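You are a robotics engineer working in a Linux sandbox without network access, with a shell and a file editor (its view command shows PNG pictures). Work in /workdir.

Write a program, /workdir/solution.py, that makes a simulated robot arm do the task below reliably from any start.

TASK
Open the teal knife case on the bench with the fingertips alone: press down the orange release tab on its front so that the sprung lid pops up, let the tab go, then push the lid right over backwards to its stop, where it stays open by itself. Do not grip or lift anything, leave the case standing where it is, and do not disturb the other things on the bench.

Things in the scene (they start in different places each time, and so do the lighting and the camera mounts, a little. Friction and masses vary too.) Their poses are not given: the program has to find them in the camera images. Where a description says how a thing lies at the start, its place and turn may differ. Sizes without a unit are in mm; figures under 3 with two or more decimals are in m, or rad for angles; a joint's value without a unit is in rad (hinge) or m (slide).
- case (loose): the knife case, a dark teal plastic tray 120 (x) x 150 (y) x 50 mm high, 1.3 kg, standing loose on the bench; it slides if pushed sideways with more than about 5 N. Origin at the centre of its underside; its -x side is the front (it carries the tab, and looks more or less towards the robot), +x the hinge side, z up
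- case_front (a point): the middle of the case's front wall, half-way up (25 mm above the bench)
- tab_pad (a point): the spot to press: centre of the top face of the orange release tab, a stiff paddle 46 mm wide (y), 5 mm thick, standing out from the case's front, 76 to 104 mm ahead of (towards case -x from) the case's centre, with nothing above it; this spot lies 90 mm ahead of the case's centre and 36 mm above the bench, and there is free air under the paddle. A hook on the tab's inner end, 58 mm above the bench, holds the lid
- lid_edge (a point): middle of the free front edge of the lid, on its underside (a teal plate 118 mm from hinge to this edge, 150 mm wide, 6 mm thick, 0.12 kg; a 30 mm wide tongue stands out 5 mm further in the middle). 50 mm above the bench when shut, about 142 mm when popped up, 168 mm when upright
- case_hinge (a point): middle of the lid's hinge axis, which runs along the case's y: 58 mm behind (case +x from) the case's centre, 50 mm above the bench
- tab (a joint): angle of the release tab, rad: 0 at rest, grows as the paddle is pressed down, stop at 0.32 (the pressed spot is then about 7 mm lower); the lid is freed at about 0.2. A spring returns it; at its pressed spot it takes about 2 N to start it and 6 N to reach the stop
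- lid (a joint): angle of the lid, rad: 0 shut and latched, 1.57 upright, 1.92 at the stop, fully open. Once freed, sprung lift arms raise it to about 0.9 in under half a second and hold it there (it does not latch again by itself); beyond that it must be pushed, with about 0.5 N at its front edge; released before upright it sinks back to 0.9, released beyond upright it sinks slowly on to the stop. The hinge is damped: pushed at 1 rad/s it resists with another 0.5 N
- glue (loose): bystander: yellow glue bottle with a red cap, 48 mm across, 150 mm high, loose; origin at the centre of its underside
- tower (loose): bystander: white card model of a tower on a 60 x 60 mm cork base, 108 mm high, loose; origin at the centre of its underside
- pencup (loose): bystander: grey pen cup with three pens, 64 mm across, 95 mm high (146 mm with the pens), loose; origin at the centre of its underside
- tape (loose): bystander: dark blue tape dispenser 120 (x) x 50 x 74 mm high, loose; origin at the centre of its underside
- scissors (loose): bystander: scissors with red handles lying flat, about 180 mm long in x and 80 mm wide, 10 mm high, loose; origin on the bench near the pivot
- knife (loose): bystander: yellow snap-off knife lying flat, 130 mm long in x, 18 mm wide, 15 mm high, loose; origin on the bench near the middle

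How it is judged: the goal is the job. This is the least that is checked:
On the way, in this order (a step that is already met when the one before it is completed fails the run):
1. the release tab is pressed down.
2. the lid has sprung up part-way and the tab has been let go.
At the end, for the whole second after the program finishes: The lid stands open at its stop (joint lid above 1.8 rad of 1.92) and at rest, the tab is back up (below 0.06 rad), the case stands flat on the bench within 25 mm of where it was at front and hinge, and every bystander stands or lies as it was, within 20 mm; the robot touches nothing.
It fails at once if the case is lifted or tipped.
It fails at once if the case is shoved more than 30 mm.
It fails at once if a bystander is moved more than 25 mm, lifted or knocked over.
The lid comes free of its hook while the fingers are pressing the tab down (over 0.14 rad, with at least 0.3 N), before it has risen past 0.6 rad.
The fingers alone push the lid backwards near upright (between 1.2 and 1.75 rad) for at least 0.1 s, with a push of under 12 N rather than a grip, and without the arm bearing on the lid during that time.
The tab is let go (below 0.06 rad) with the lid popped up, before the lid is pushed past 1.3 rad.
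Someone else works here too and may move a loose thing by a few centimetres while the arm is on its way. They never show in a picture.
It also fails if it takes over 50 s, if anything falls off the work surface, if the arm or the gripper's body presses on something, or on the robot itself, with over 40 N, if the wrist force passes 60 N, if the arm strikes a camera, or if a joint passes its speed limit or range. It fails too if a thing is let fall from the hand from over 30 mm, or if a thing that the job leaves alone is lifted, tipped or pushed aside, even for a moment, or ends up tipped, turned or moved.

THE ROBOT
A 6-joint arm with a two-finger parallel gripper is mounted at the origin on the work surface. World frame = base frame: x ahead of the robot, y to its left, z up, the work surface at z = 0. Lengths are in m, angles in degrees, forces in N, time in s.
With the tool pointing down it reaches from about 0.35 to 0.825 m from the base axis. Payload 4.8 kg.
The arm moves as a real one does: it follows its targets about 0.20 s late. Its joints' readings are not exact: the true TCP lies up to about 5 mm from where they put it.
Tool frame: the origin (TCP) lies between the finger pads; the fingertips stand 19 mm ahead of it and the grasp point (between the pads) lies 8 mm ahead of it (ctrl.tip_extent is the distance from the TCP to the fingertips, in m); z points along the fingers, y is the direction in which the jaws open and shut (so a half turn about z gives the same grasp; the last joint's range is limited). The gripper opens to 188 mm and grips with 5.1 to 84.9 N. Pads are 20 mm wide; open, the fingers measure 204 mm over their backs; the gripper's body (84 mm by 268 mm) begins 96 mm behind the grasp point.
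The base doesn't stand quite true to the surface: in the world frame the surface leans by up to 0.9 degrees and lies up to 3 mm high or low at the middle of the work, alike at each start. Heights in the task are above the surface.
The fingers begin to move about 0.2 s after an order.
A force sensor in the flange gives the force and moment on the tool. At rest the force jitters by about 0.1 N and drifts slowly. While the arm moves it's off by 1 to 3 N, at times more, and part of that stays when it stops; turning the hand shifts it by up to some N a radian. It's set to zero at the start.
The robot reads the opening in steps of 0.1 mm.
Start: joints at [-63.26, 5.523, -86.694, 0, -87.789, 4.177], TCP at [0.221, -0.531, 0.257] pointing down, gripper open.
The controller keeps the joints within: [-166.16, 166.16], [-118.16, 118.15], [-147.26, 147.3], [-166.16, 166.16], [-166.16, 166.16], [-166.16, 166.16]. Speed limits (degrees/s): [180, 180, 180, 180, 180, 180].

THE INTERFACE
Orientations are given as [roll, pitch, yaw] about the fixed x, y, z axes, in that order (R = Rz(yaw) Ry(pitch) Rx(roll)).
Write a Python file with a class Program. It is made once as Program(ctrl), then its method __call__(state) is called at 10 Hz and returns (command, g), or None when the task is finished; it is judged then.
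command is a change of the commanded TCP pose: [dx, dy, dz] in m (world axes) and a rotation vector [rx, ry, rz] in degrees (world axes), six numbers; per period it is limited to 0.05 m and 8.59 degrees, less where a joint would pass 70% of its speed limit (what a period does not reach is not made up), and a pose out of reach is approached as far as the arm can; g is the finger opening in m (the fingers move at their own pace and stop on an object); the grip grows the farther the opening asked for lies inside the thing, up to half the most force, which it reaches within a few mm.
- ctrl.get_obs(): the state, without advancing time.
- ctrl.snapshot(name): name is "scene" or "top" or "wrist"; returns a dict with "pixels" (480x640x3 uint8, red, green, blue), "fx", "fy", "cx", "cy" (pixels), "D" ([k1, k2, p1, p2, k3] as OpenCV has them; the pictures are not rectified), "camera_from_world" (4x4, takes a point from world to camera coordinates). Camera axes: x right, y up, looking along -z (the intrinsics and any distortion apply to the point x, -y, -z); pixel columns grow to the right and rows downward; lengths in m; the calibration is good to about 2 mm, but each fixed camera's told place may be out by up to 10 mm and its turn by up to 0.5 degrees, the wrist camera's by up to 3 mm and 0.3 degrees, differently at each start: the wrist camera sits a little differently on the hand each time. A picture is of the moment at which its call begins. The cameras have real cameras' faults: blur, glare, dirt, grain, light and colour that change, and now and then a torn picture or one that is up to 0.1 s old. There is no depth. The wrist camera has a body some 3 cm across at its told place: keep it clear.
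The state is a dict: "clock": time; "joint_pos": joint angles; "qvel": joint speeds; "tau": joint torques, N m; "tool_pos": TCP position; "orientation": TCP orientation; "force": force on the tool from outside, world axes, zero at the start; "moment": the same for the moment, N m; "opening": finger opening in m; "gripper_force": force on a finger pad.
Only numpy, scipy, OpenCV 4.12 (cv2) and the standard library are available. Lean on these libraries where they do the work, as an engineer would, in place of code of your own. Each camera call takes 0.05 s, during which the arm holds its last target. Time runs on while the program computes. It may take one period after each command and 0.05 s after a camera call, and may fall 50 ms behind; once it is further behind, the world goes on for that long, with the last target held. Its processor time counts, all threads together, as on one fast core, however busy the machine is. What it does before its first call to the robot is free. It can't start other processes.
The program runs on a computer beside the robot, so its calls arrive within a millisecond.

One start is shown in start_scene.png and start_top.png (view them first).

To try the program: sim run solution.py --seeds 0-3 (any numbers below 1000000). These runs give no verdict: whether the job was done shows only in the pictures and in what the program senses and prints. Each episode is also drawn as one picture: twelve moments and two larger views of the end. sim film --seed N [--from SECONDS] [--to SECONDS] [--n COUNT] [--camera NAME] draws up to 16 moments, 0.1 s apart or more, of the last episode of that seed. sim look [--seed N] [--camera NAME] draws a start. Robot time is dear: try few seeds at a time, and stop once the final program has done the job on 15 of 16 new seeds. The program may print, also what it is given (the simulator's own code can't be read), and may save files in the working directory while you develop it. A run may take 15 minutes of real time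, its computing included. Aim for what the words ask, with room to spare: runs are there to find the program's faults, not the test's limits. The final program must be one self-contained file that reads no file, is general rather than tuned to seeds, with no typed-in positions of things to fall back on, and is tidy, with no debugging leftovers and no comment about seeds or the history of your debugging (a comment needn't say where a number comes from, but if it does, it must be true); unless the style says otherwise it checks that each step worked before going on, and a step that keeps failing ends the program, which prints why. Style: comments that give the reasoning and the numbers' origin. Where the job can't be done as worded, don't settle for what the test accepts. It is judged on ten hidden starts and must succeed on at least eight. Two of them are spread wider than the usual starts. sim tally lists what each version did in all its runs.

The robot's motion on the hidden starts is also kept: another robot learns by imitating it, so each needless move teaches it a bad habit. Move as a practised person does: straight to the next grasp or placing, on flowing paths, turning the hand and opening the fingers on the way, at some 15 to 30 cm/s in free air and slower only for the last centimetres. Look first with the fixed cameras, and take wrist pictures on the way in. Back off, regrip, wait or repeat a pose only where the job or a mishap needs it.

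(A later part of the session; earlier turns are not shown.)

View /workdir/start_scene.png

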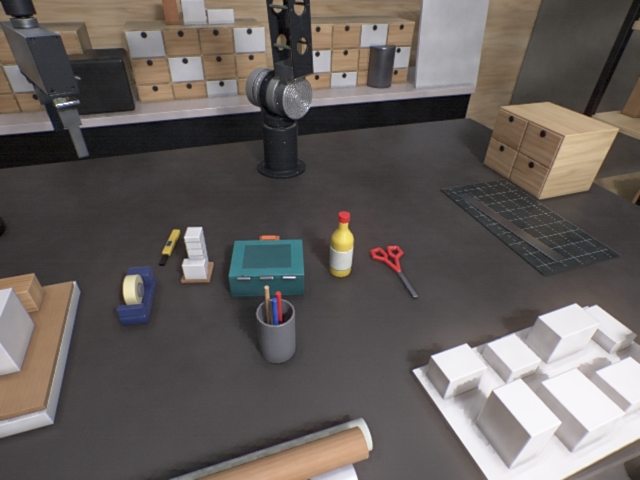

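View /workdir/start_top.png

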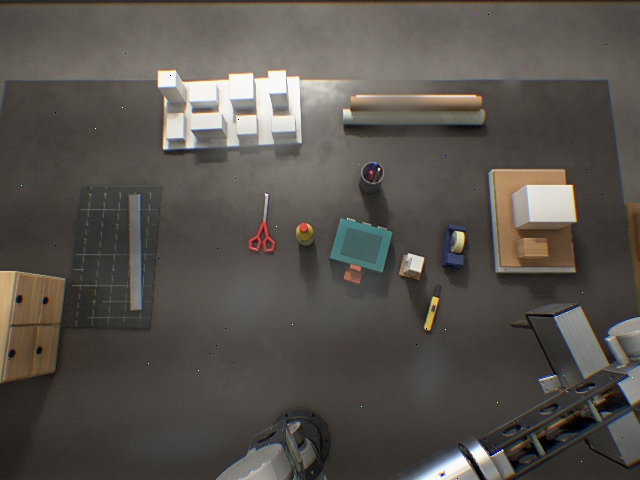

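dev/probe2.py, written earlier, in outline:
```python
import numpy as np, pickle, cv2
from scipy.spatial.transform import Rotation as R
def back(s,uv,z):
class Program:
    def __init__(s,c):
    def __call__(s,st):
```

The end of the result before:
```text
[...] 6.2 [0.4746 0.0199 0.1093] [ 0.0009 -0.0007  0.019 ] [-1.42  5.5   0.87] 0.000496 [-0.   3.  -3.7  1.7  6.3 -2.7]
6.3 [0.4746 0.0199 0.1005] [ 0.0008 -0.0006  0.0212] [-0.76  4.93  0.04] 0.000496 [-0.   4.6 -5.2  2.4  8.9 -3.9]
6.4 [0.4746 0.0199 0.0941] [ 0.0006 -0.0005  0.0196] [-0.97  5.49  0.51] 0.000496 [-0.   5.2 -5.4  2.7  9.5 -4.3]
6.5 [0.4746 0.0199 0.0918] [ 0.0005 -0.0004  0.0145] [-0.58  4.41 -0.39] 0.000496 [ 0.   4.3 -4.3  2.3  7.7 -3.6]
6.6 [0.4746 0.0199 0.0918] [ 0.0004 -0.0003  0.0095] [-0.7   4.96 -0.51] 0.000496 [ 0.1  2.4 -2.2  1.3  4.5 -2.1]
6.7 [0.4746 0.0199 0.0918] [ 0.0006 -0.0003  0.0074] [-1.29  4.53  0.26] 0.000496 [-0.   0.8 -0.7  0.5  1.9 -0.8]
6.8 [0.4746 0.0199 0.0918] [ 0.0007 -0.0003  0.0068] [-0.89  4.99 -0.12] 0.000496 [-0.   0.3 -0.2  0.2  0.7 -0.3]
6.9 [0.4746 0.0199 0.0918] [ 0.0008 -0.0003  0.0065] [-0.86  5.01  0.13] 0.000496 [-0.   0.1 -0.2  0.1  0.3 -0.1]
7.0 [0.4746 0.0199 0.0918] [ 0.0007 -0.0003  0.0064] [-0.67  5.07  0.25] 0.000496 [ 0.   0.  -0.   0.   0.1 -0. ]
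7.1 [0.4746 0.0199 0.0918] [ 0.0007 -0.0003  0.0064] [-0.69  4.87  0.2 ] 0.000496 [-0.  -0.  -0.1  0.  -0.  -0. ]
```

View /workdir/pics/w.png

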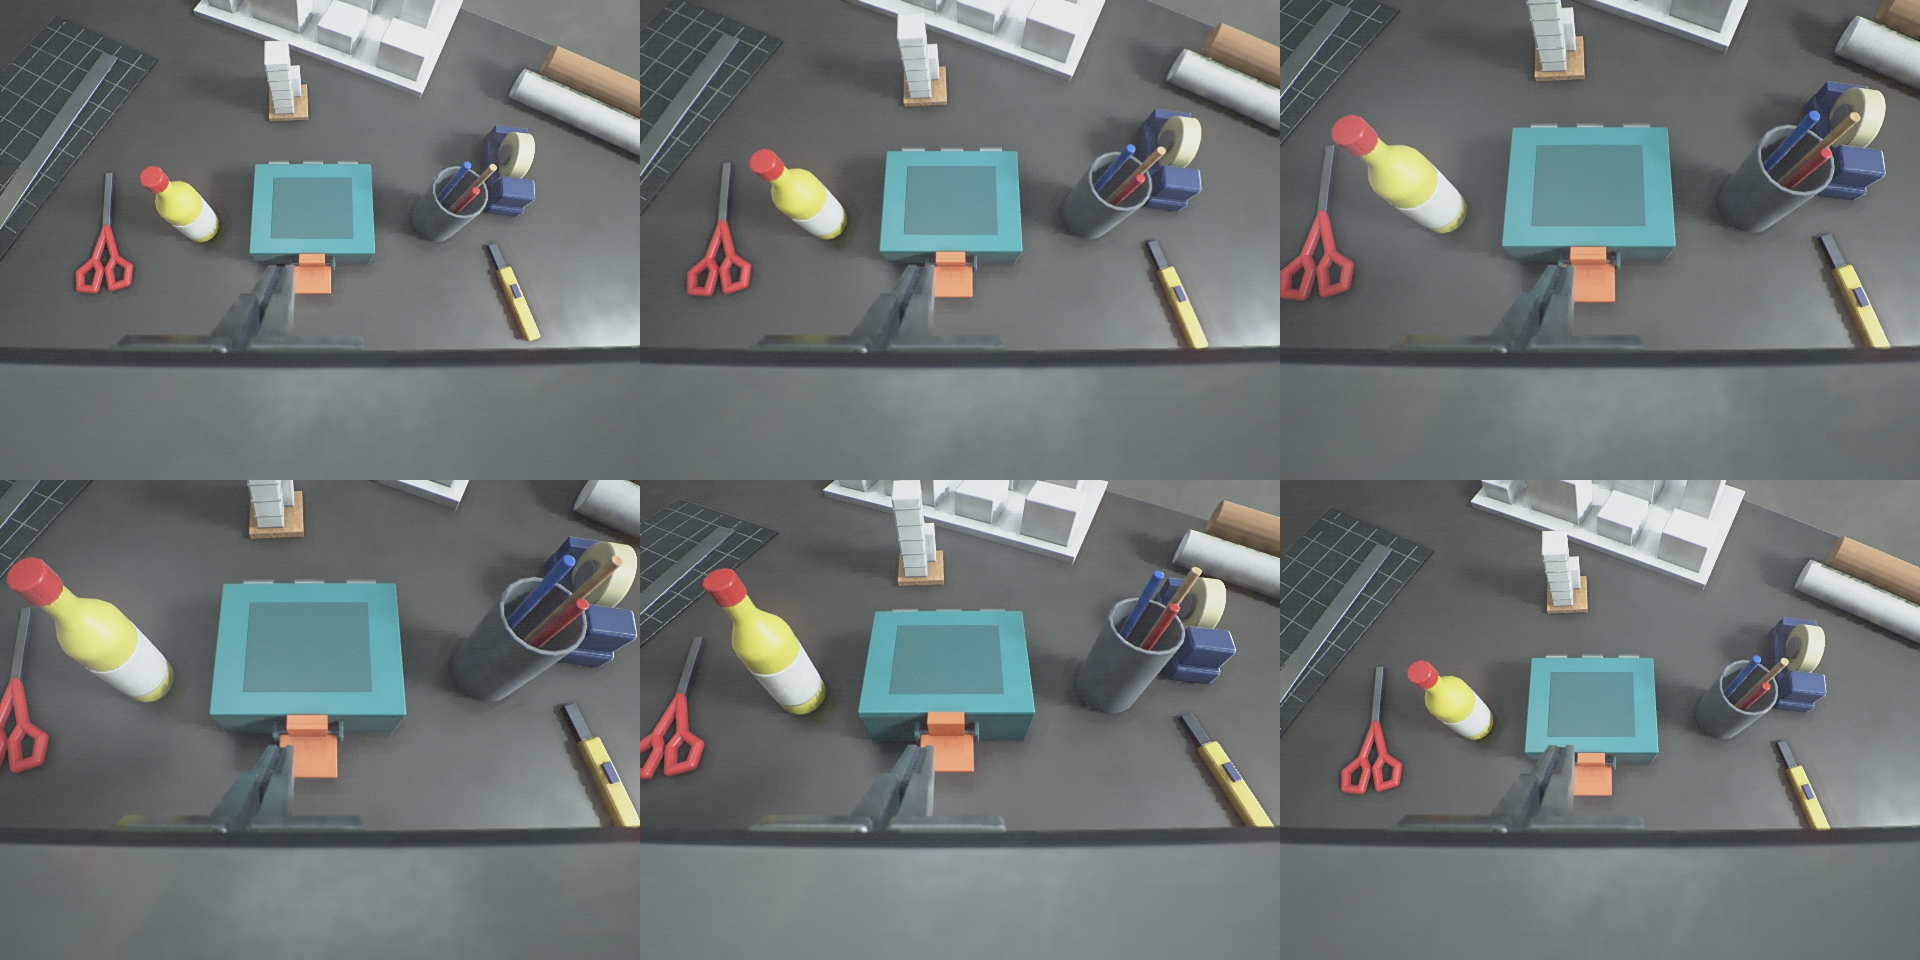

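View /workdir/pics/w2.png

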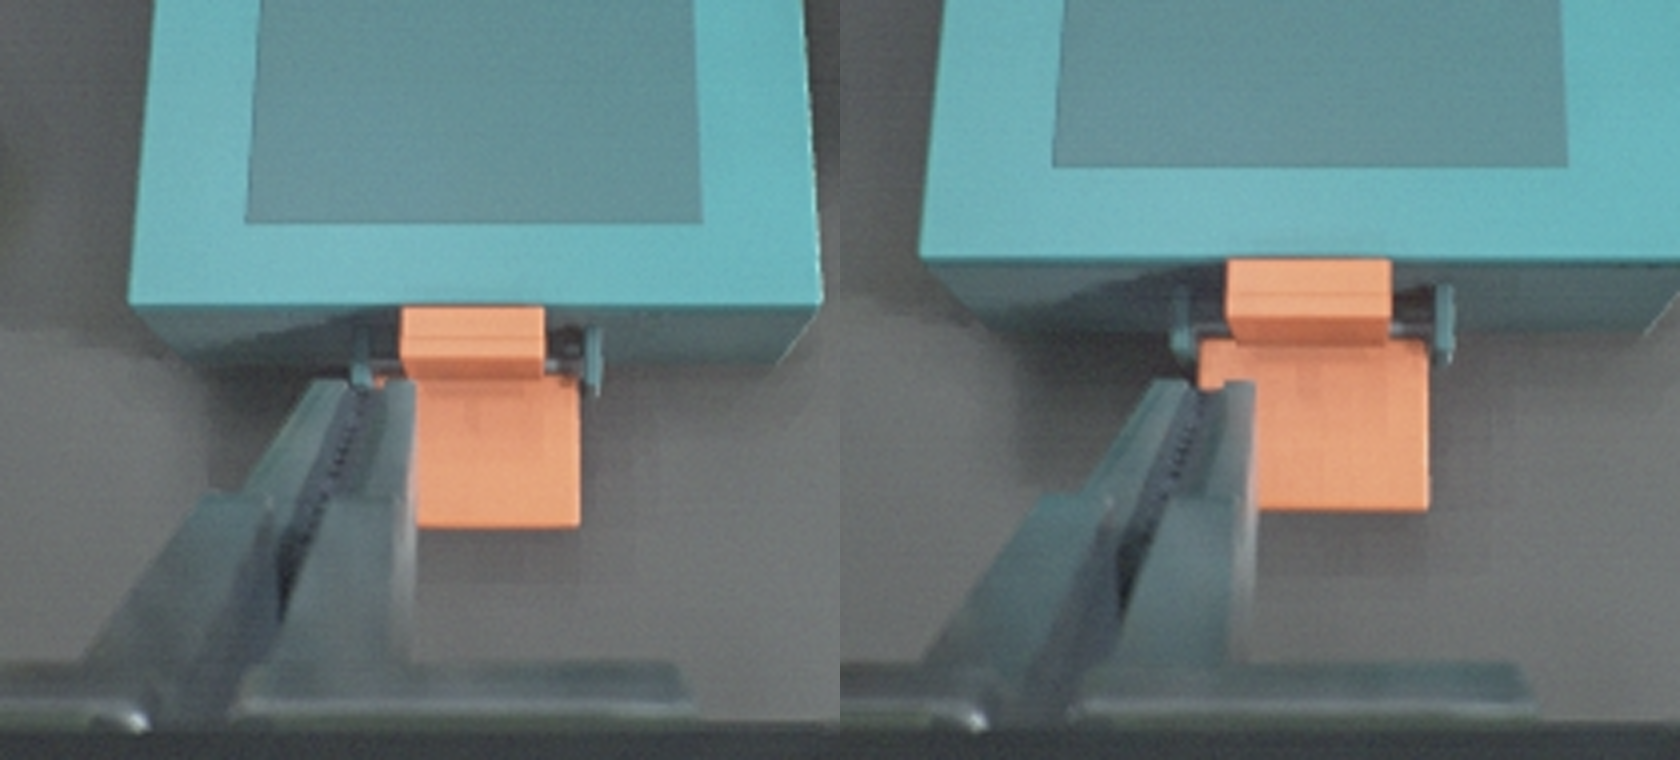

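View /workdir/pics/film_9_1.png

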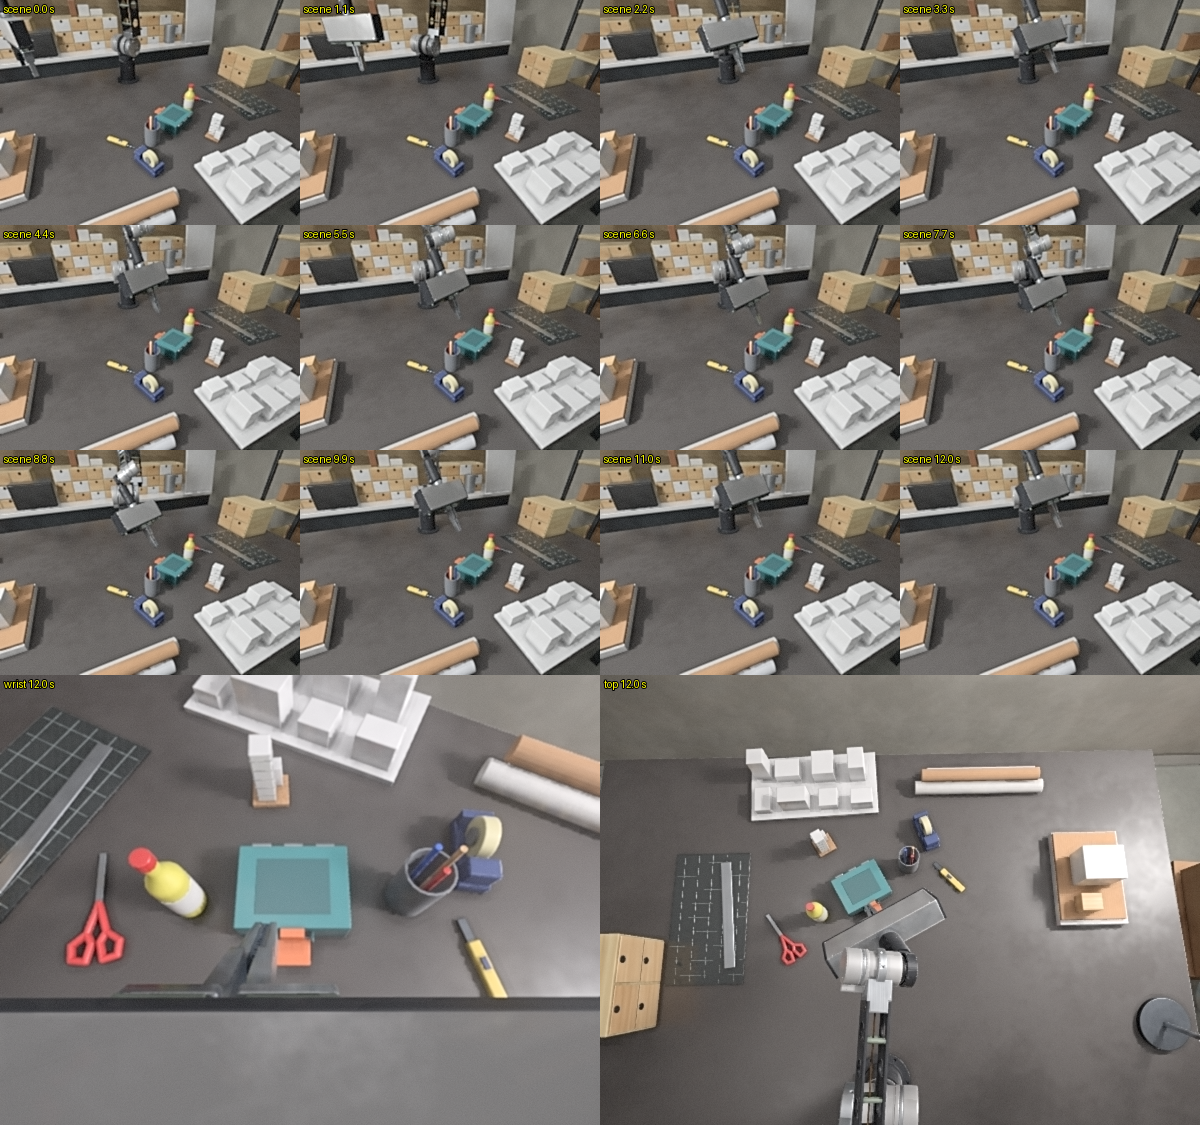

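```bash
cd /workdir; cat > dev/kin.py <<'E'
import pickle,cv2,numpy as np,sys
sys.path.insert(0,'dev')
from probe2 import back
from scipy.spatial.transform import Rotation as R
from scipy.optimize import least_squares
np.set_printoptions(precision=4,suppress=True,linewidth=170)
log,im,cmds,pose=pickle.load(open('dev/p2.pkl','rb'))
q=np.radians([s['joint_pos'] for s in log]);P=np.array([s['tool_pos'] for s in log]);O=R.from_euler('xyz',[s['orientation'] for s in log],degrees=True)
import itertools
def rots(q,sg):
    ax='zyyzyz'; out=[];r=R.identity()
    for i in range(6):
        r=r*R.from_euler(ax[i],sg[i]*q[:,i]); out.append(r)
    return out
best=min(itertools.product([1,-1],repeat=6),key=lambda sg:(lambda e:(e*e[0].inv()).magnitude().max())(rots(q,sg)[-1].inv()*O))
rs=rots(q,best);print(best,(rs[-1].inv()*O).as_euler('xyz',degrees=True)[[0,50]])
def fk(p):
    return np.array([0,0,p[0]])+rs[0].apply([p[1],p[2],0])+rs[1].apply([p[3],0,p[4]])+rs[2].apply([p[5],0,p[6]])+rs[3].apply([p[7],p[8],0])+rs[4].apply([p[9],0,p[10]])
r=least_squares(lambda p:(fk(p)-P).ravel(),np.zeros(11));print(r.x,np.abs(r.fun).max())
for i in range(8):
    t=pickle.load(open(f'data/start{i}.pkl','rb'))['top']
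    p=cv2.GaussianBlur(t['pixels'],(0,0),1).astype(float); r,g,b=cv2.split(p)
    m=((g-r-np.maximum(b-g,0))/(r+g+b+30)>0.07).astype(np.uint8)
    c=max(cv2.findContours(m,0,1)[0],key=cv2.contourArea)
    (x,y),wh,a=cv2.minAreaRect(np.float32(back(t,c,0.053)[:,:2])); print(np.array([x,y,*wh,(a+45)%90-45,np.degrees(np.arctan2(y,x))]))
E
python3 dev/kin.py
```

```text
(1, 1, -1, 1, -1, 1) [[   0.    0. -180.]
 [   0.    0.  180.]]
[ 0.2439 -0.      0.0108 -0.      0.3863  0.      0.5367  0.     -0.0526 -0.      0.3502] 3.111533253274956e-10
[0.5643 0.0327 0.1253 0.1516 1.3243 3.3127]
[ 0.5275 -0.061   0.1517  0.1232 -3.3859 -6.5998]
[  0.5261  -0.0476   0.1562   0.1284 -12.5757  -5.1659]
[ 0.5708  0.0709  0.1225  0.1518 27.9187  7.0848]
[  0.5743  -0.064    0.1517   0.124  -15.0712  -6.3576]
[0.5346 0.0469 0.1262 0.1538 2.9231 5.0138]
[  0.5755   0.0731   0.1531   0.1222 -24.4766   7.2348]
[ 0.5321 -0.0174  0.1527  0.1245 -7.6508 -1.8729]
```

```bash
cd /workdir; cat > dev/geo.py <<'E'
import pickle,cv2,numpy as np,sys
from scipy.spatial.transform import Rotation as R
np.set_printoptions(precision=4,suppress=True,linewidth=170)
log,im,cmds,pose=pickle.load(open('dev/p2.pkl','rb'))
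def m(ims,c): return np.vstack([np.hstack(ims[i:i+c]) for i in range(0,len(ims),c)])[...,::-1]
out=[]
for i in (19,20):
    a=im[i][1]['pixels'][200:320,240:370]
    a=cv2.resize(a,None,fx=7,fy=7,interpolation=cv2.INTER_CUBIC)
    out.append(a)
cv2.imwrite('pics/w2.png',m(out,2))
out=[]
for i in (0,1):
    a=pickle.load(open(f'data/start{i}.pkl','rb'))['wrist']
    for x0 in (40,410):
        b=cv2.resize(a['pixels'][240:360,x0:x0+120],None,fx=4,fy=4,interpolation=cv2.INTER_CUBIC); out.append(b)
    st=pickle.load(open(f'data/start{i}.pkl','rb'))['st']
    Q=R.from_euler('xyz',st['orientation'],degrees=True)
    for k,(x0,sg) in enumerate(((40,-1),(410,1))):
      pts=np.array([[x,sg*y,z] for x in(-.01,.01) for y in (.094,.102) for z in (.019,-.02)])
      w=Q.apply(pts)+st['tool_pos']; c=(w@a['camera_from_world'][:3,:3].T+a['camera_from_world'][:3,3])*[1,-1,-1]
      K=np.array([[a['fx'],0,a['cx']],[0,a['fy'],a['cy']],[0,0,1]])
      uv=cv2.projectPoints(c,np.zeros(3),np.zeros(3),K,a['D'])[0].reshape(-1,2)
      for u in uv: cv2.circle(out[-2+k],tuple(np.int32((u-[x0,240]+.5)*4)),3,(255,0,0),-1)
cv2.imwrite('pics/w.png',m(out,4))
E
python3 dev/geo.py
```

View /workdir/pics/w2.png

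View /workdir/pics/w.png

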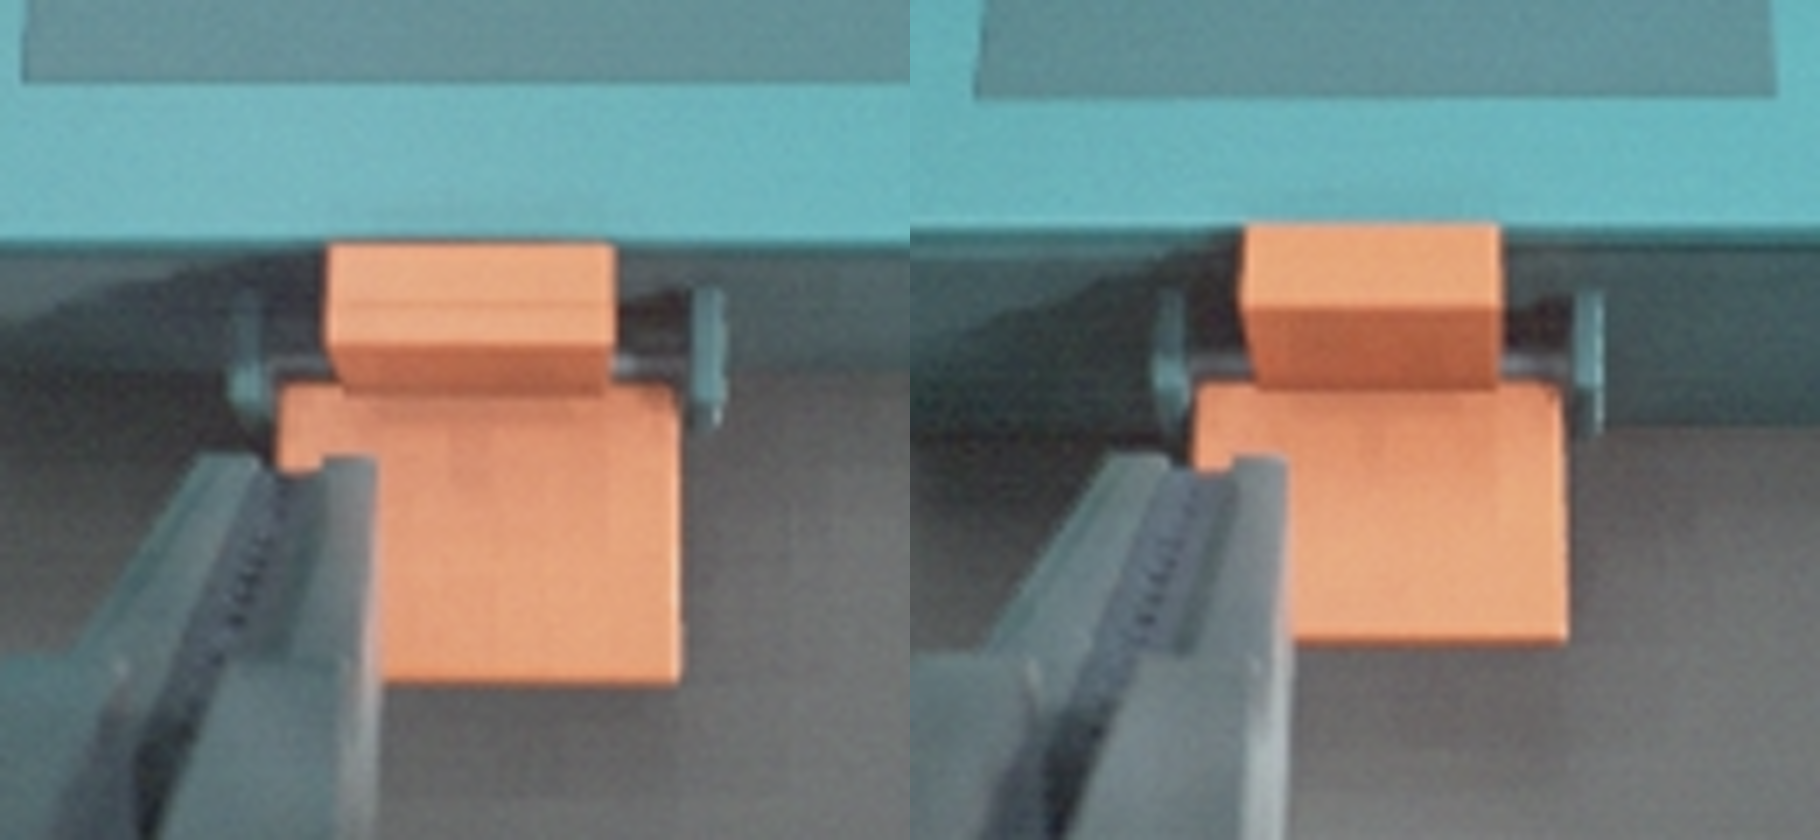

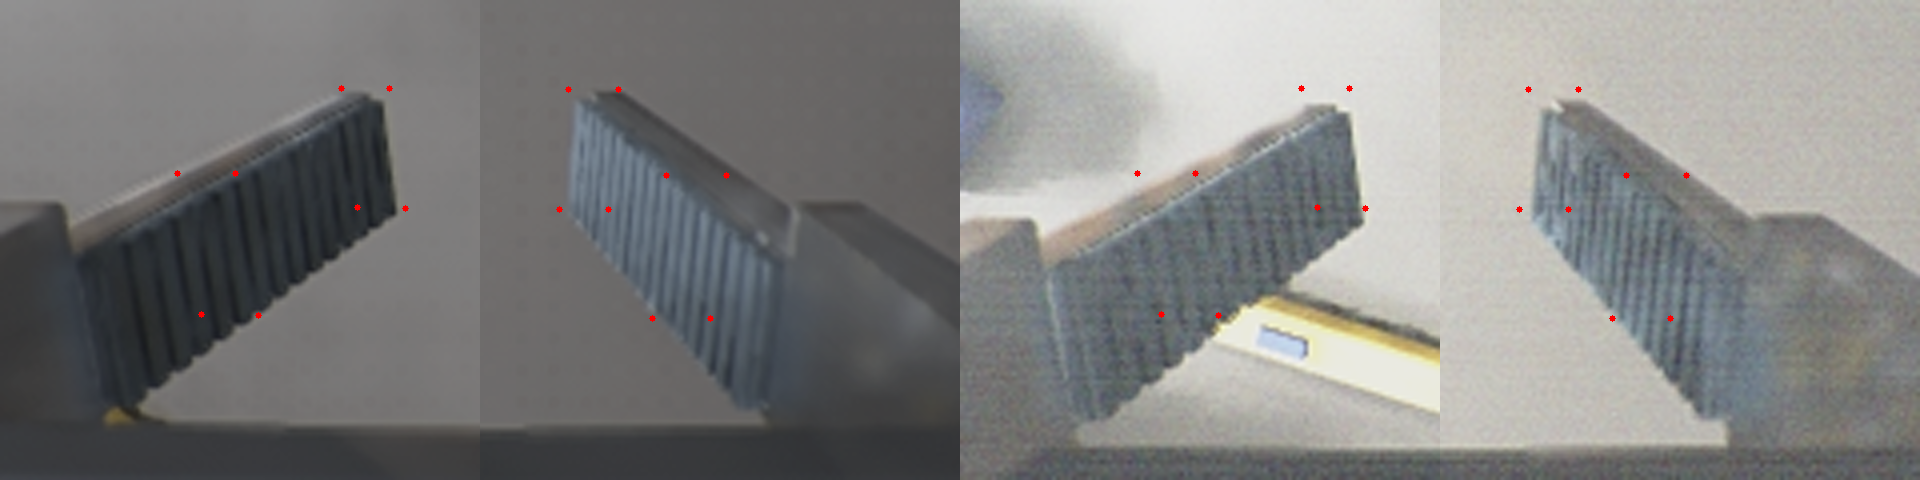

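```bash
cd /workdir; cat > solution.py <<'E'
"""Open the knife case with the shut fingertips.

A fixed camera finds the case.  The hand flies to the tab in one curve while
the wrist camera keeps measuring the case, presses until the lid is seen to
jump, swings up under the lid, carries it round its hinge and draws back.

Lengths are in m and angles in rad.  A case pose is [x, y, z, yaw].  Paths are
those of the fingers' "nose": the fingertip edge that faces the case.
"""
from itertools import product

import cv2
import numpy as np
from scipy.ndimage import map_coordinates
from scipy.optimize import least_squares
from scipy.spatial.transform import Rotation

cv2.setNumThreads(1)  # processor time counts over all threads

# The case in its own frame, from the task's description.
TRAY = np.array(list(product((-0.060, 0.060), (-0.075, 0.075), (0.0, 0.050))))
SHUT_CASE = np.array(list(product((-0.060, 0.059), (-0.075, 0.075), (0.0, 0.056))))
LID = np.array(list(product((-0.118, 0.0), (-0.075, 0.075), (0.0, 0.006))))  # from the hinge
HINGE = np.array([0.058, 0.0, 0.050])
TAB_PAD = np.array([-0.090, 0.0, 0.036])
PADDLE = np.array([[-0.076, 0.023, 0.036], [-0.104, 0.023, 0.036],
                   [-0.104, -0.023, 0.036], [-0.076, -0.023, 0.036]])
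LID_POPPED, LID_STOP = 0.9, 1.92

# The robot, from the task's description.  The first reading is taken while the
# arm still sags by some 6 mm, so the commanded pose is counted from the told start.
START_TCP = np.array([0.221, -0.531, 0.257])
PERIOD, CAMERA_TIME, LAG = 0.1, 0.05, 0.2
MAX_STEP, MAX_TURN = 0.048, np.radians(8.3)  # just inside the limits per period
PAD_HALF_WIDTH = 0.010
# Link sizes, fitted to recorded joint angles and TCP positions.
SHOULDER_HEIGHT, UPPER_ARM, FOREARM, WRIST_TO_TCP = 0.244, 0.386, 0.537, 0.350
WRIST_OFFSET, SHOULDER_OFFSET = 0.0526, 0.0108
# Where the hand with shut fingers hides the wrist picture: read off it, with a margin.
HAND_OUTLINE = np.array([(0, 338), (110, 328), (200, 328), (260, 256), (302, 256), (302, 328),
                         (375, 328), (640, 338), (640, 480), (0, 480)], np.int32)

# The plan.
MAX_TILT = np.radians(25)    # leaning back keeps the wide gripper body off the tall neighbours
MAX_ELBOW = np.radians(142)  # 5 degrees inside the joint's range
CRUISE, ACCEL = 0.27, 0.5    # free air, m/s and m/s^2
PRESS_SPEED = 0.018
HOVER = 0.008                # twice the height error the wrist camera's mounting can cause
PRESS_DEPTH = 0.016          # the paddle's 10 mm of travel at the fingertip, plus that error
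PRESS_FORCE = 8.0            # the tab is at its stop by 6 N; about 25 N would tip the case
PUSH_RADIUS = 0.106          # 12 mm inside the lid's edge
PUSH_SPEED = 0.13            # 1.2 rad/s, which the lid resists with little over 1 N
PUSH_END = LID_STOP - 0.04   # 4 mm short, the position error: any further would shove the case
TRIES = 3


class StepFailed(Exception):
    """A step cannot be completed; the message says why."""


# ---------------------------------------------------------------- geometry

def to_world(case, points):
    return Rotation.from_rotvec([0, 0, case[3]]).apply(points) + case[:3]


def on_lid(points, angle):
    """Case coordinates of points that are given from the hinge of the shut lid."""
    return Rotation.from_rotvec([0, angle, 0]).apply(points) + HINGE


def hand_rotation(case, tilt):
    """Fingers down and leaning towards the case, wrist camera on the case's side."""
    return Rotation.from_euler("xyz", [np.pi, -tilt, case[3]])


def press_tilt(case):
    """The most the hand can lean at the tab: leaning pulls the wrist in and folds the elbow."""
    for tilt in np.linspace(MAX_TILT, 0, 26):
        hand = hand_rotation(case, tilt)
        axis = hand.apply([0, 0, 1])
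        wrist = to_world(case, TAB_PAD) - (WRIST_TO_TCP + 0.010) * axis
        wrist[2] -= SHOULDER_HEIGHT
        reach_sq = wrist @ wrist - (WRIST_OFFSET - SHOULDER_OFFSET) ** 2
        if reach_sq > UPPER_ARM**2 + FOREARM**2 + 2 * UPPER_ARM * FOREARM * np.cos(MAX_ELBOW):
            break
    return tilt


def nose_over_tab(tilt, height):
    """Nose in case coordinates, fingertips over the tab's pad and `height` clear of it."""
    return TAB_PAD + [PAD_HALF_WIDTH * np.cos(tilt), 0, height + 2 * PAD_HALF_WIDTH * np.sin(tilt)]


def bezier(*control):
    u = np.linspace(0, 1, 60)[:, None]
    return np.hstack([(1 - u)**3, 3 * u * (1 - u)**2, 3 * u**2 * (1 - u), u**3]) @ np.array(control)


class Path:
    """A polyline that is addressed by the share of its length."""

    def __init__(self, points):
        self.points = np.array(points)
        self.run = np.r_[0, np.cumsum(np.linalg.norm(np.diff(self.points, axis=0), axis=1))]
        self.length = self.run[-1]

    def at(self, share):
        return np.array([np.interp(share * self.length, self.run, c) for c in self.points.T])

    def advance(self, share, speed, dt, top_speed, end_speed):
        """Share and speed after dt, speeding up and braking at ACCEL."""
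        left = max((1 - share) * self.length - speed * dt / 2, 0)
        speed = min(speed + ACCEL * dt, top_speed, np.sqrt(end_speed**2 + ACCEL * left))
        return min(share + speed * dt / self.length, 1.0), speed


# ------------------------------------------------------------------ vision

class Picture:
    """One snapshot with its calibration and the colour maps that show the case."""

    def __init__(self, shot, hidden=None):
        self.K = np.array([[shot["fx"], 0, shot["cx"]], [0, shot["fy"], shot["cy"]], [0, 0, 1]])
        self.D = np.asarray(shot["D"], float)
        self.pose = np.diag([1, -1, -1, 1]) @ shot["camera_from_world"]  # OpenCV's axes
        self.eye = np.linalg.inv(self.pose)[:3, 3]
        rgb = cv2.GaussianBlur(shot["pixels"].astype(np.float32), (0, 0), 1.2)
        self.visible = np.ones(rgb.shape[:2], np.uint8)
        if hidden is not None:
            cv2.fillPoly(self.visible, [hidden], 0)
        # Most of every view is grey bench, so its median gives the light's colour.
        grey = np.median(rgb[::8, ::8].reshape(-1, 3), axis=0) + 1
        r, g, b = (c * float(grey.mean() / level) for c, level in zip(cv2.split(rgb), grey))
        # Green less red is about +70 on the lid, -70 on the tab and 0 on the bench.
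        self.chroma = g - r
        # As shares of the brightness, teal and orange score about 0.15 and the bench under 0.03.
        light = r + g + b + 30
        self.teal = ((self.chroma - np.maximum(b - g, 0)) / light > 0.06) & (self.visible > 0)
        self.orange = (-self.chroma / light > 0.06) & (self.visible > 0)

    def project(self, points):
        local = points @ self.pose[:3, :3].T + self.pose[:3, 3]
        return cv2.projectPoints(local, np.zeros(3), np.zeros(3), self.K, self.D)[0].reshape(-1, 2)

    def on_plane(self, pixels, height):
        """World x, y at which the pixels' rays meet a level plane."""
        flat = cv2.undistortPoints(np.float64(pixels).reshape(-1, 1, 2), self.K, self.D)
        rays = cv2.convertPointsToHomogeneous(flat).reshape(-1, 3) @ self.pose[:3, :3]
        return (self.eye + rays * ((height - self.eye[2]) / rays[:, 2:]))[:, :2]

    def blobs(self, mask, height, least_area, most_area):
        """Centres of the mask's patches whose area on a level plane is within the limits."""
        mask = cv2.morphologyEx(np.uint8(mask), cv2.MORPH_OPEN, np.ones((3, 3), np.uint8))
        outlines = cv2.findContours(mask, cv2.RETR_EXTERNAL, cv2.CHAIN_APPROX_SIMPLE)[0]
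        for outline in sorted(outlines, key=cv2.contourArea, reverse=True)[:20]:
            m = cv2.moments(np.float32(self.on_plane(cv2.convexHull(outline), height)))
            if least_area < m["m00"] < most_area:
                yield np.array([m["m10"], m["m01"]]) / m["m00"]

    def rough_cases(self, height):
        """Pose guesses: a teal patch of about the lid's 0.018 m^2 with an orange one beside it."""
        tabs = list(self.blobs(self.orange, height + 0.045, 0.0003, 0.005))
        for centre, tab in product(self.blobs(self.teal, height + 0.045, 0.010, 0.040), tabs):
            back = centre - tab
            if 0.055 < np.linalg.norm(back) < 0.125:
                yield np.array([*centre, height, np.arctan2(back[1], back[0])])

    def outline(self, case):
        """Points (case frame) on the outlines of the shut case and of the paddle.

        Each comes with its outward normal in the picture, and with the sign of
        the chroma on its inner side."""
        ring = cv2.convexHull(np.float32(self.project(to_world(case, SHUT_CASE))),
                              returnPoints=False).ravel()
        points, normals, signs = [], [], []
        for corners, count, sign in ((SHUT_CASE[np.r_[ring, ring[0]]], 16, 1), (PADDLE, 8, -1)):
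            pixels = self.project(to_world(case, corners))
            for a, b, pa, pb in zip(corners, corners[1:], pixels, pixels[1:]):
                if a[2] == 0 or b[2] == 0:
                    continue  # the foot of the walls is lost in the case's shadow
                normal = np.array([pb[1] - pa[1], pa[0] - pb[0]]) / np.linalg.norm(pb - pa)
                normal *= np.sign(normal @ (pa - pixels.mean(axis=0)))
                points += list(a + np.linspace(0.1, 0.9, count)[:, None] * (b - a))
                normals += [normal] * count
                signs += [sign] * count
        return np.array(points), np.array(normals), np.array(signs)

    def fit_case(self, guess, fit_height):
        """Fit the shut case's outline to the colour edges; None if it does not match."""
        case = guess.copy()
        free = [0, 1, 2, 3] if fit_height else [0, 1, 3]
        pixels_per_m = self.K[0, 0] / np.linalg.norm(self.eye - case[:3])
        for search in (0.016, 0.008, 0.004):
            points, normals, signs = self.outline(case)
            pixels = self.project(to_world(case, points))
            span = max(search * pixels_per_m, 3)
            steps = np.arange(-span, span + 0.25, 0.5)
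            lines = pixels[:, None] + steps[:, None] * normals[:, None]
            rows_cols = [lines[..., 1], lines[..., 0]]
            seen = map_coordinates(self.visible, rows_cols, order=0).all(axis=1)
            profile = map_coordinates(self.chroma, rows_cols, order=1) * signs[:, None]
            fall = -np.gradient(profile, 0.5, axis=1)
            found = seen & (fall.max(axis=1) > 2.0)  # levels per pixel: above the grain
            if found.sum() < 30:
                return None
            edges = pixels + steps[fall.argmax(axis=1), None] * normals

            def misses(values):
                case[free] = values
                return ((self.project(to_world(case, points)) - edges) * normals).sum(axis=1)[found]

            fit = least_squares(misses, case[free], loss="soft_l1", f_scale=0.7, max_nfev=8)
            good = np.zeros(len(points), bool)
            good[found] = np.abs(misses(fit.x)) < 2.0
        # The paddle must match too: it tells the front from the back.
        for sign, least in ((1, 30), (-1, 5)):
            part = seen & (signs == sign)
            if good[part].sum() < max(least, 0.6 * part.sum()):
                return None
        return case

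    def find_case(self, last=None):
        """Pose of the shut case, or None.  From near by, its apparent size gives its height too."""
        case = None if last is None else self.fit_case(last, True)
        if case is None:
            for guess in self.rough_cases(0.0 if last is None else last[2]):
                case = self.fit_case(guess, last is not None)
                if case is not None:
                    break
        return case

    def lid_angle(self, case):
        """The angle at which the lid best covers the teal, and only the teal, outside the tray."""
        def silhouette(corners):
            hull = cv2.convexHull(np.float32(self.project(to_world(case, corners))))
            mask = np.zeros(votes.shape, np.uint8)
            return cv2.fillConvexPoly(mask, np.int32(hull * 8), 1, shift=4)  # at half size

        votes = np.float32(2.0 * self.teal[::2, ::2] - 1) * self.visible[::2, ::2]
        votes[silhouette(TRAY) > 0] = 0
        angles = np.arange(0, LID_STOP + 0.1, 0.02)
        scores = [cv2.sumElems(votes * silhouette(on_lid(LID, a)))[0] for a in angles]
        return angles[np.argmax(scores)]


# ----------------------------------------------------------------- the job

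class Program:
    """The steps are generators that yield one command per period."""

    def __init__(self, ctrl):
        self.ctrl = ctrl
        self.nose_in_tool = np.array([PAD_HALF_WIDTH, 0, ctrl.tip_extent])
        self.state = None
        self.tcp = START_TCP.copy()  # commanded pose
        self.hand = None
        self.case = None
        self.tilt = MAX_TILT
        self.steps = self.job()

    def __call__(self, state):
        self.state = state
        try:
            return next(self.steps, None)
        except StepFailed as failure:
            print("Stopped:", failure)
            return None

    @property
    def nose(self):
        return self.tcp + self.hand.apply(self.nose_in_tool)

    def look(self, camera="wrist"):
        return Picture(self.ctrl.snapshot(camera), HAND_OUTLINE if camera == "wrist" else None)

    def order(self, nose, hand=None):
        """One period's command towards a pose, fingers shut; what is cut off follows later."""
        turn = np.zeros(3) if hand is None else (hand * self.hand.inv()).as_rotvec()
        turn *= MAX_TURN / max(np.linalg.norm(turn), MAX_TURN)
        self.hand = Rotation.from_rotvec(turn) * self.hand
        step = nose - self.nose
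        step *= MAX_STEP / max(np.linalg.norm(step), MAX_STEP)
        self.tcp = self.tcp + step
        return np.r_[step, np.degrees(turn)], 0.0

    def move(self, points, top_speed):
        path, share, speed = Path(points), 0.0, 0.0
        while share < 1:
            share, speed = path.advance(share, speed, PERIOD, top_speed, 0.02)
            yield self.order(path.at(share))

    def job(self):
        self.hand = Rotation.from_euler("xyz", self.state["orientation"], degrees=True)
        yield from self.survey()
        yield from self.approach()
        yield from self.press()
        yield from self.push()
        yield from self.withdraw()

    def survey(self):
        for camera in ("top", "top", "scene") * TRIES:
            self.case = self.look(camera).find_case()
            if self.case is not None:
                return
            yield self.order(self.nose)
        raise StepFailed("the fixed cameras do not show the case")

    def approach(self):
        start, start_hand = self.nose, self.hand
        aim, fixes = self.case.copy(), []
        share = speed = 0.0
        self.tilt = press_tilt(aim)
        while share < 1:
            dt = PERIOD
            if share > 0.5:
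                dt += CAMERA_TIME
                fix = self.look().find_case(self.case)
                if fix is not None:
                    fixes.append(fix)
                    if len(fixes) >= 3:
                        self.case = np.median(fixes[-3:], axis=0)
            aim += 0.6 * (self.case - aim)
            self.tilt += 0.5 * (press_tilt(aim) - self.tilt)
            hover = nose_over_tab(self.tilt, HOVER)
            end, above = to_world(aim, [hover, hover + [-0.04, 0, 0.19]])
            path = Path(bezier(start, (start + above) / 2, above, end))
            share, speed = path.advance(share, speed, dt, CRUISE, PRESS_SPEED)
            turn = (hand_rotation(aim, self.tilt) * start_hand.inv()).as_rotvec()
            hand = Rotation.from_rotvec(min(share / 0.85, 1) * turn) * start_hand
            yield self.order(path.at(share), hand)

    def press(self):
        height = HOVER
        rest = self.state["force"][2]
        while height > -PRESS_DEPTH:
            if self.look().lid_angle(self.case) > 0.15 or self.state["force"][2] - rest > PRESS_FORCE:
                break
            height -= PRESS_SPEED * (PERIOD + CAMERA_TIME)
            yield self.order(to_world(self.case, nose_over_tab(self.tilt, height)))

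    def push(self):
        low = nose_over_tab(self.tilt, 0)
        arc = np.array([on_lid([-PUSH_RADIUS, 0, 0], a) for a in np.linspace(0.8, PUSH_END, 30)])
        lead = (arc[0] - arc[1]) / np.linalg.norm(arc[0] - arc[1])
        rise = bezier(low, low + [-0.008, 0, 0.045], arc[0] + 0.04 * lead, arc[0])
        yield from self.move([self.nose, *to_world(self.case, np.vstack([rise[1:-1], arc]))], PUSH_SPEED)

    def withdraw(self):
        yield self.order(self.nose)
        away = self.nose + to_world(self.case, [-0.05, 0, 0.03]) - self.case[:3]
        yield from self.move([self.nose, away], CRUISE)
        for _ in range(3):
            yield self.order(self.nose)
        print(self.look().lid_angle(self.case))
E
cat > dev/tail.py <<'E'


import pickle as _pk, time as _tm, os as _os
_Base = Program
class _C:
    def __init__(s, c, log): s.c, s.log, s.tip_extent = c, log, c.tip_extent
    def snapshot(s, n):
        st = s.c.get_obs(); r = s.c.snapshot(n); s.log['im'].append((n, st, r, s.p.phase(), None if s.p.case is None else s.p.case.copy())); return r
    def get_obs(s): return s.c.get_obs()
class Program(_Base):
    def __init__(s, c):
        s.log = {'im': [], 'st': []}; cc = _C(c, s.log); cc.p = s; super().__init__(cc)
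    def phase(s):
        import inspect
        for f in (x for x in _frames()):
            if f.f_code.co_name in ('survey','approach','press','push','withdraw'): return f.f_code.co_name
        g = s.steps; n = []
        while g is not None and hasattr(g,'gi_yieldfrom'): n.append(g.__name__); g = g.gi_yieldfrom
        return '/'.join(n[1:])
    def __call__(s, st):
        t = _tm.process_time(); r = super().__call__(st)
        s.log['st'].append((st, s.phase(), s.tcp.copy(), None if s.case is None else s.case.copy(), s.tilt, _tm.process_time() - t))
        if r is None:
            s.log['end'] = {n: s.ctrl.c.snapshot(n) for n in ('top', 'scene')}
            name = f'/workdir/data/run_{int(_tm.time()*1000)%10**8}.pkl'
            _pk.dump(s.log, open(name, 'wb'))
            S = s.log['st']; cs = [x[3] for x in S if x[3] is not None]
            pr = [x[0]['force'][2] for x in S if 'press' in x[1] or 'push' in x[1]]
            print(name, 'case', np.round(cs[-1],3), 'shift', np.round((cs[-1]-cs[0])*1000,1), 'tilt %.0f elbow %.1f cpu %.3f' % (np.degrees(s.tilt), max(abs(x[0]['joint_pos'][2]) for x in S), max(x[5] for x in S)), 'Fz %.1f'%(max(pr)-pr[0]) if pr else '')
        return r
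def _frames():
    import sys
    f = sys._getframe()
    while f: yield f; f = f.f_back
E
cat > dev/go.sh <<'E'
cd /workdir; cat solution.py dev/tail.py > dev/dbg.py; sim run dev/dbg.py --seeds $1
E
cat > dev/t0.py <<'E'
import sys,pickle,time; sys.path.insert(0,'.')
from solution import *
np.set_printoptions(precision=4,suppress=True,linewidth=170)
for i in range(8):
    d=pickle.load(open(f'data/start{i}.pkl','rb')); t=time.process_time()
    c=Picture(d['top']).find_case(); print(c,round(time.process_time()-t,3),Picture(d['scene']).find_case(),np.degrees(press_tilt(c)),d['st']['tool_pos'])
log,im,cmds,pose=pickle.load(open('dev/p2.pkl','rb'))
last=np.array([.57,.07,0,.48])
for st,s in im:
    t=time.process_time();p=Picture(s,HAND_OUTLINE);c=p.find_case(last);t1=time.process_time();print(c,p.lid_angle(c if c is not None else last),round(t1-t,3),round(time.process_time()-t1,3))
E
python3 dev/t0.py
```

```text
[ 0.5655  0.032   0.     -0.0018] 0.019 [ 0.5718  0.033   0.     -0.0185] 25.0 [ 0.2199 -0.5302  0.2512]
[ 0.5272 -0.0604  0.     -0.0518] 0.019 [ 0.5029 -0.0558  0.     -0.0418] 21.0 [ 0.2199 -0.5302  0.2512]
[ 0.5271 -0.0468  0.     -0.2117] 0.016 [ 0.5183 -0.0454  0.     -0.214 ] 21.0 [ 0.2199 -0.5302  0.2512]
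[0.571  0.0708 0.     0.4736] 0.016 None 25.0 [ 0.2199 -0.5302  0.2512]
[ 0.5764 -0.0641  0.     -0.2611] 0.014 [ 0.5711 -0.0618  0.     -0.2555] 25.0 [ 0.2199 -0.5302  0.2512]
[0.5382 0.0475 0.     0.0375] 0.016 [0.5435 0.0498 0.     0.0208] 22.0 [ 0.2199 -0.5302  0.2512]
[ 0.5754  0.0713  0.     -0.4276] 0.015 [ 0.5784  0.0686  0.     -0.4115] 25.0 [ 0.2199 -0.5302  0.2512]
[ 0.5332 -0.017   0.     -0.1342] 0.015 [ 0.528  -0.0095  0.     -0.1586] 21.0 [ 0.2199 -0.5302  0.2512]
[ 0.5745  0.0555 -0.0079  0.4837] 0.0 0.016 0.008
[ 0.574   0.0551 -0.0072  0.4884] 0.0 0.014 0.008
[ 0.5743  0.0554 -0.0076  0.4846] 0.0 0.014 0.008
[ 0.5746  0.0554 -0.0079  0.488 ] 0.0 0.013 0.008
[ 0.5742  0.0554 -0.0075  0.4873] 0.0 0.012 0.008
[ 0.5743  0.0555 -0.0075  0.4906] 0.0 0.014 0.008
[ 0.5744  0.0557 -0.0074  0.4897] 0.0 0.015 0.008
[ 0.5744  0.056  -0.0072  0.4875] 0.0 0.014 0.008
[ 0.5746  0.0562 -0.0071  0.4906] 0.0 0.016 0.008
[ 0.5747  0.0564 -0.0075  0.4875] 0.0 0.016 0.008
[ 0.5748  0.0564 -0.0075  0.4914] 0.0 0.014 0.008
[ 0.5749  0.0565 -0.0075  0.4898] 0.0 0.015 0.008
[ 0.5747  0.0564 -0.0075  0.4911] 0.0 0.016 0.009
[ 0.5747  0.0565 -0.0075  0.4916] 0.0 0.016 0.008
[ 0.5747  0.0565 -0.0075  0.4901] 0.0 0.013 0.009
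[ 0.5748  0.0565 -0.0075  0.4909] 0.0 0.017 0.009
[ 0.5748  0.0566 -0.0076  0.4915] 0.0 0.017 0.009
[ 0.5748  0.0565 -0.0075  0.4917] 0.0 0.016 0.008
[ 0.5748  0.0565 -0.0074  0.4903] 0.0 0.014 0.009
[ 0.5748  0.0569 -0.0073  0.4891] 0.0 0.016 0.008
[ 0.5748  0.0576 -0.0084  0.4919] 0.0 0.016 0.009
[ 0.5745  0.0555 -0.0076  0.4887] 0.0 0.016 0.009
```

```bash
cd /workdir; bash dev/go.sh 1-2; cat > dev/show.py <<'E'
import sys,pickle,glob; sys.path.insert(0,'.')
from solution import *
np.set_printoptions(precision=4,suppress=True,linewidth=190)
L=pickle.load(open(sys.argv[1],'rb'))
case=L['st'][-1][3]
for st,ph,tcp,c,tilt,cpu in L['st']:
    Q=Rotation.from_euler('xyz',st['orientation'],degrees=True); off=Q.apply([.01,0,.019])
    f=lambda p:(Rotation.from_rotvec([0,0,-case[3]]).apply(p+off-case[:3])*1000).round(1)
    print(f"{st['clock']:.2f} {ph:14s}",f(st['tool_pos']),f(tcp),Rotation.from_rotvec([0,0,-case[3]]).apply(st['force']).round(1),c)
ims=[]
for n,st,s,ph,c in L['im']:
    if n=='wrist':
        p=Picture(s,HAND_OUTLINE); print(round(st['clock'],2),ph,p.find_case(c),p.lid_angle(case))
        a=s['pixels'].copy(); a[p.teal^(cv2.erode(np.uint8(p.teal),np.ones((3,3)))>0)]=(255,0,255); cv2.putText(a,f"{st['clock']:.2f} {ph}",(10,400),0,1,(255,255,0),2); ims.append(a[:420])
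ims=ims[-9:]
cv2.imwrite('pics/w.png',np.vstack([np.hstack(ims[i:i+3]) for i in (0,3,6)])[...,::-1])
E
```

```text
seed 1: ran (9.55 s)
  peaks (forces smoothed over 0.04 s; joint_speed as a share of its limit): {'wrist_N': 2.95, 'joint_speed': 0.19}
  printed:
    1.94
    /workdir/data/run_23426721.pkl case [ 0.574  0.057 -0.007  0.49 ] shift [  3.3 -14.1  -6.7  16.2] tilt 25 elbow 133.9 cpu 0.035 Fz 4.4
seed 2: ran (9.3 s)
  peaks (forces smoothed over 0.04 s; joint_speed as a share of its limit): {'wrist_N': 4.46, 'joint_speed': 0.28}
  printed:
    1.8800000000000001
    /workdir/data/run_23426343.pkl case [ 0.513 -0.052 -0.005 -0.206] shift [-14.   -5.1  -5.4   6. ] tilt 19 elbow 142.8 cpu 0.031 Fz 6.2
seed 1 drawn, picture: /workdir/pics/film_11_1.png
seed 2 drawn, picture: /workdir/pics/film_11_2.png
2 run
```

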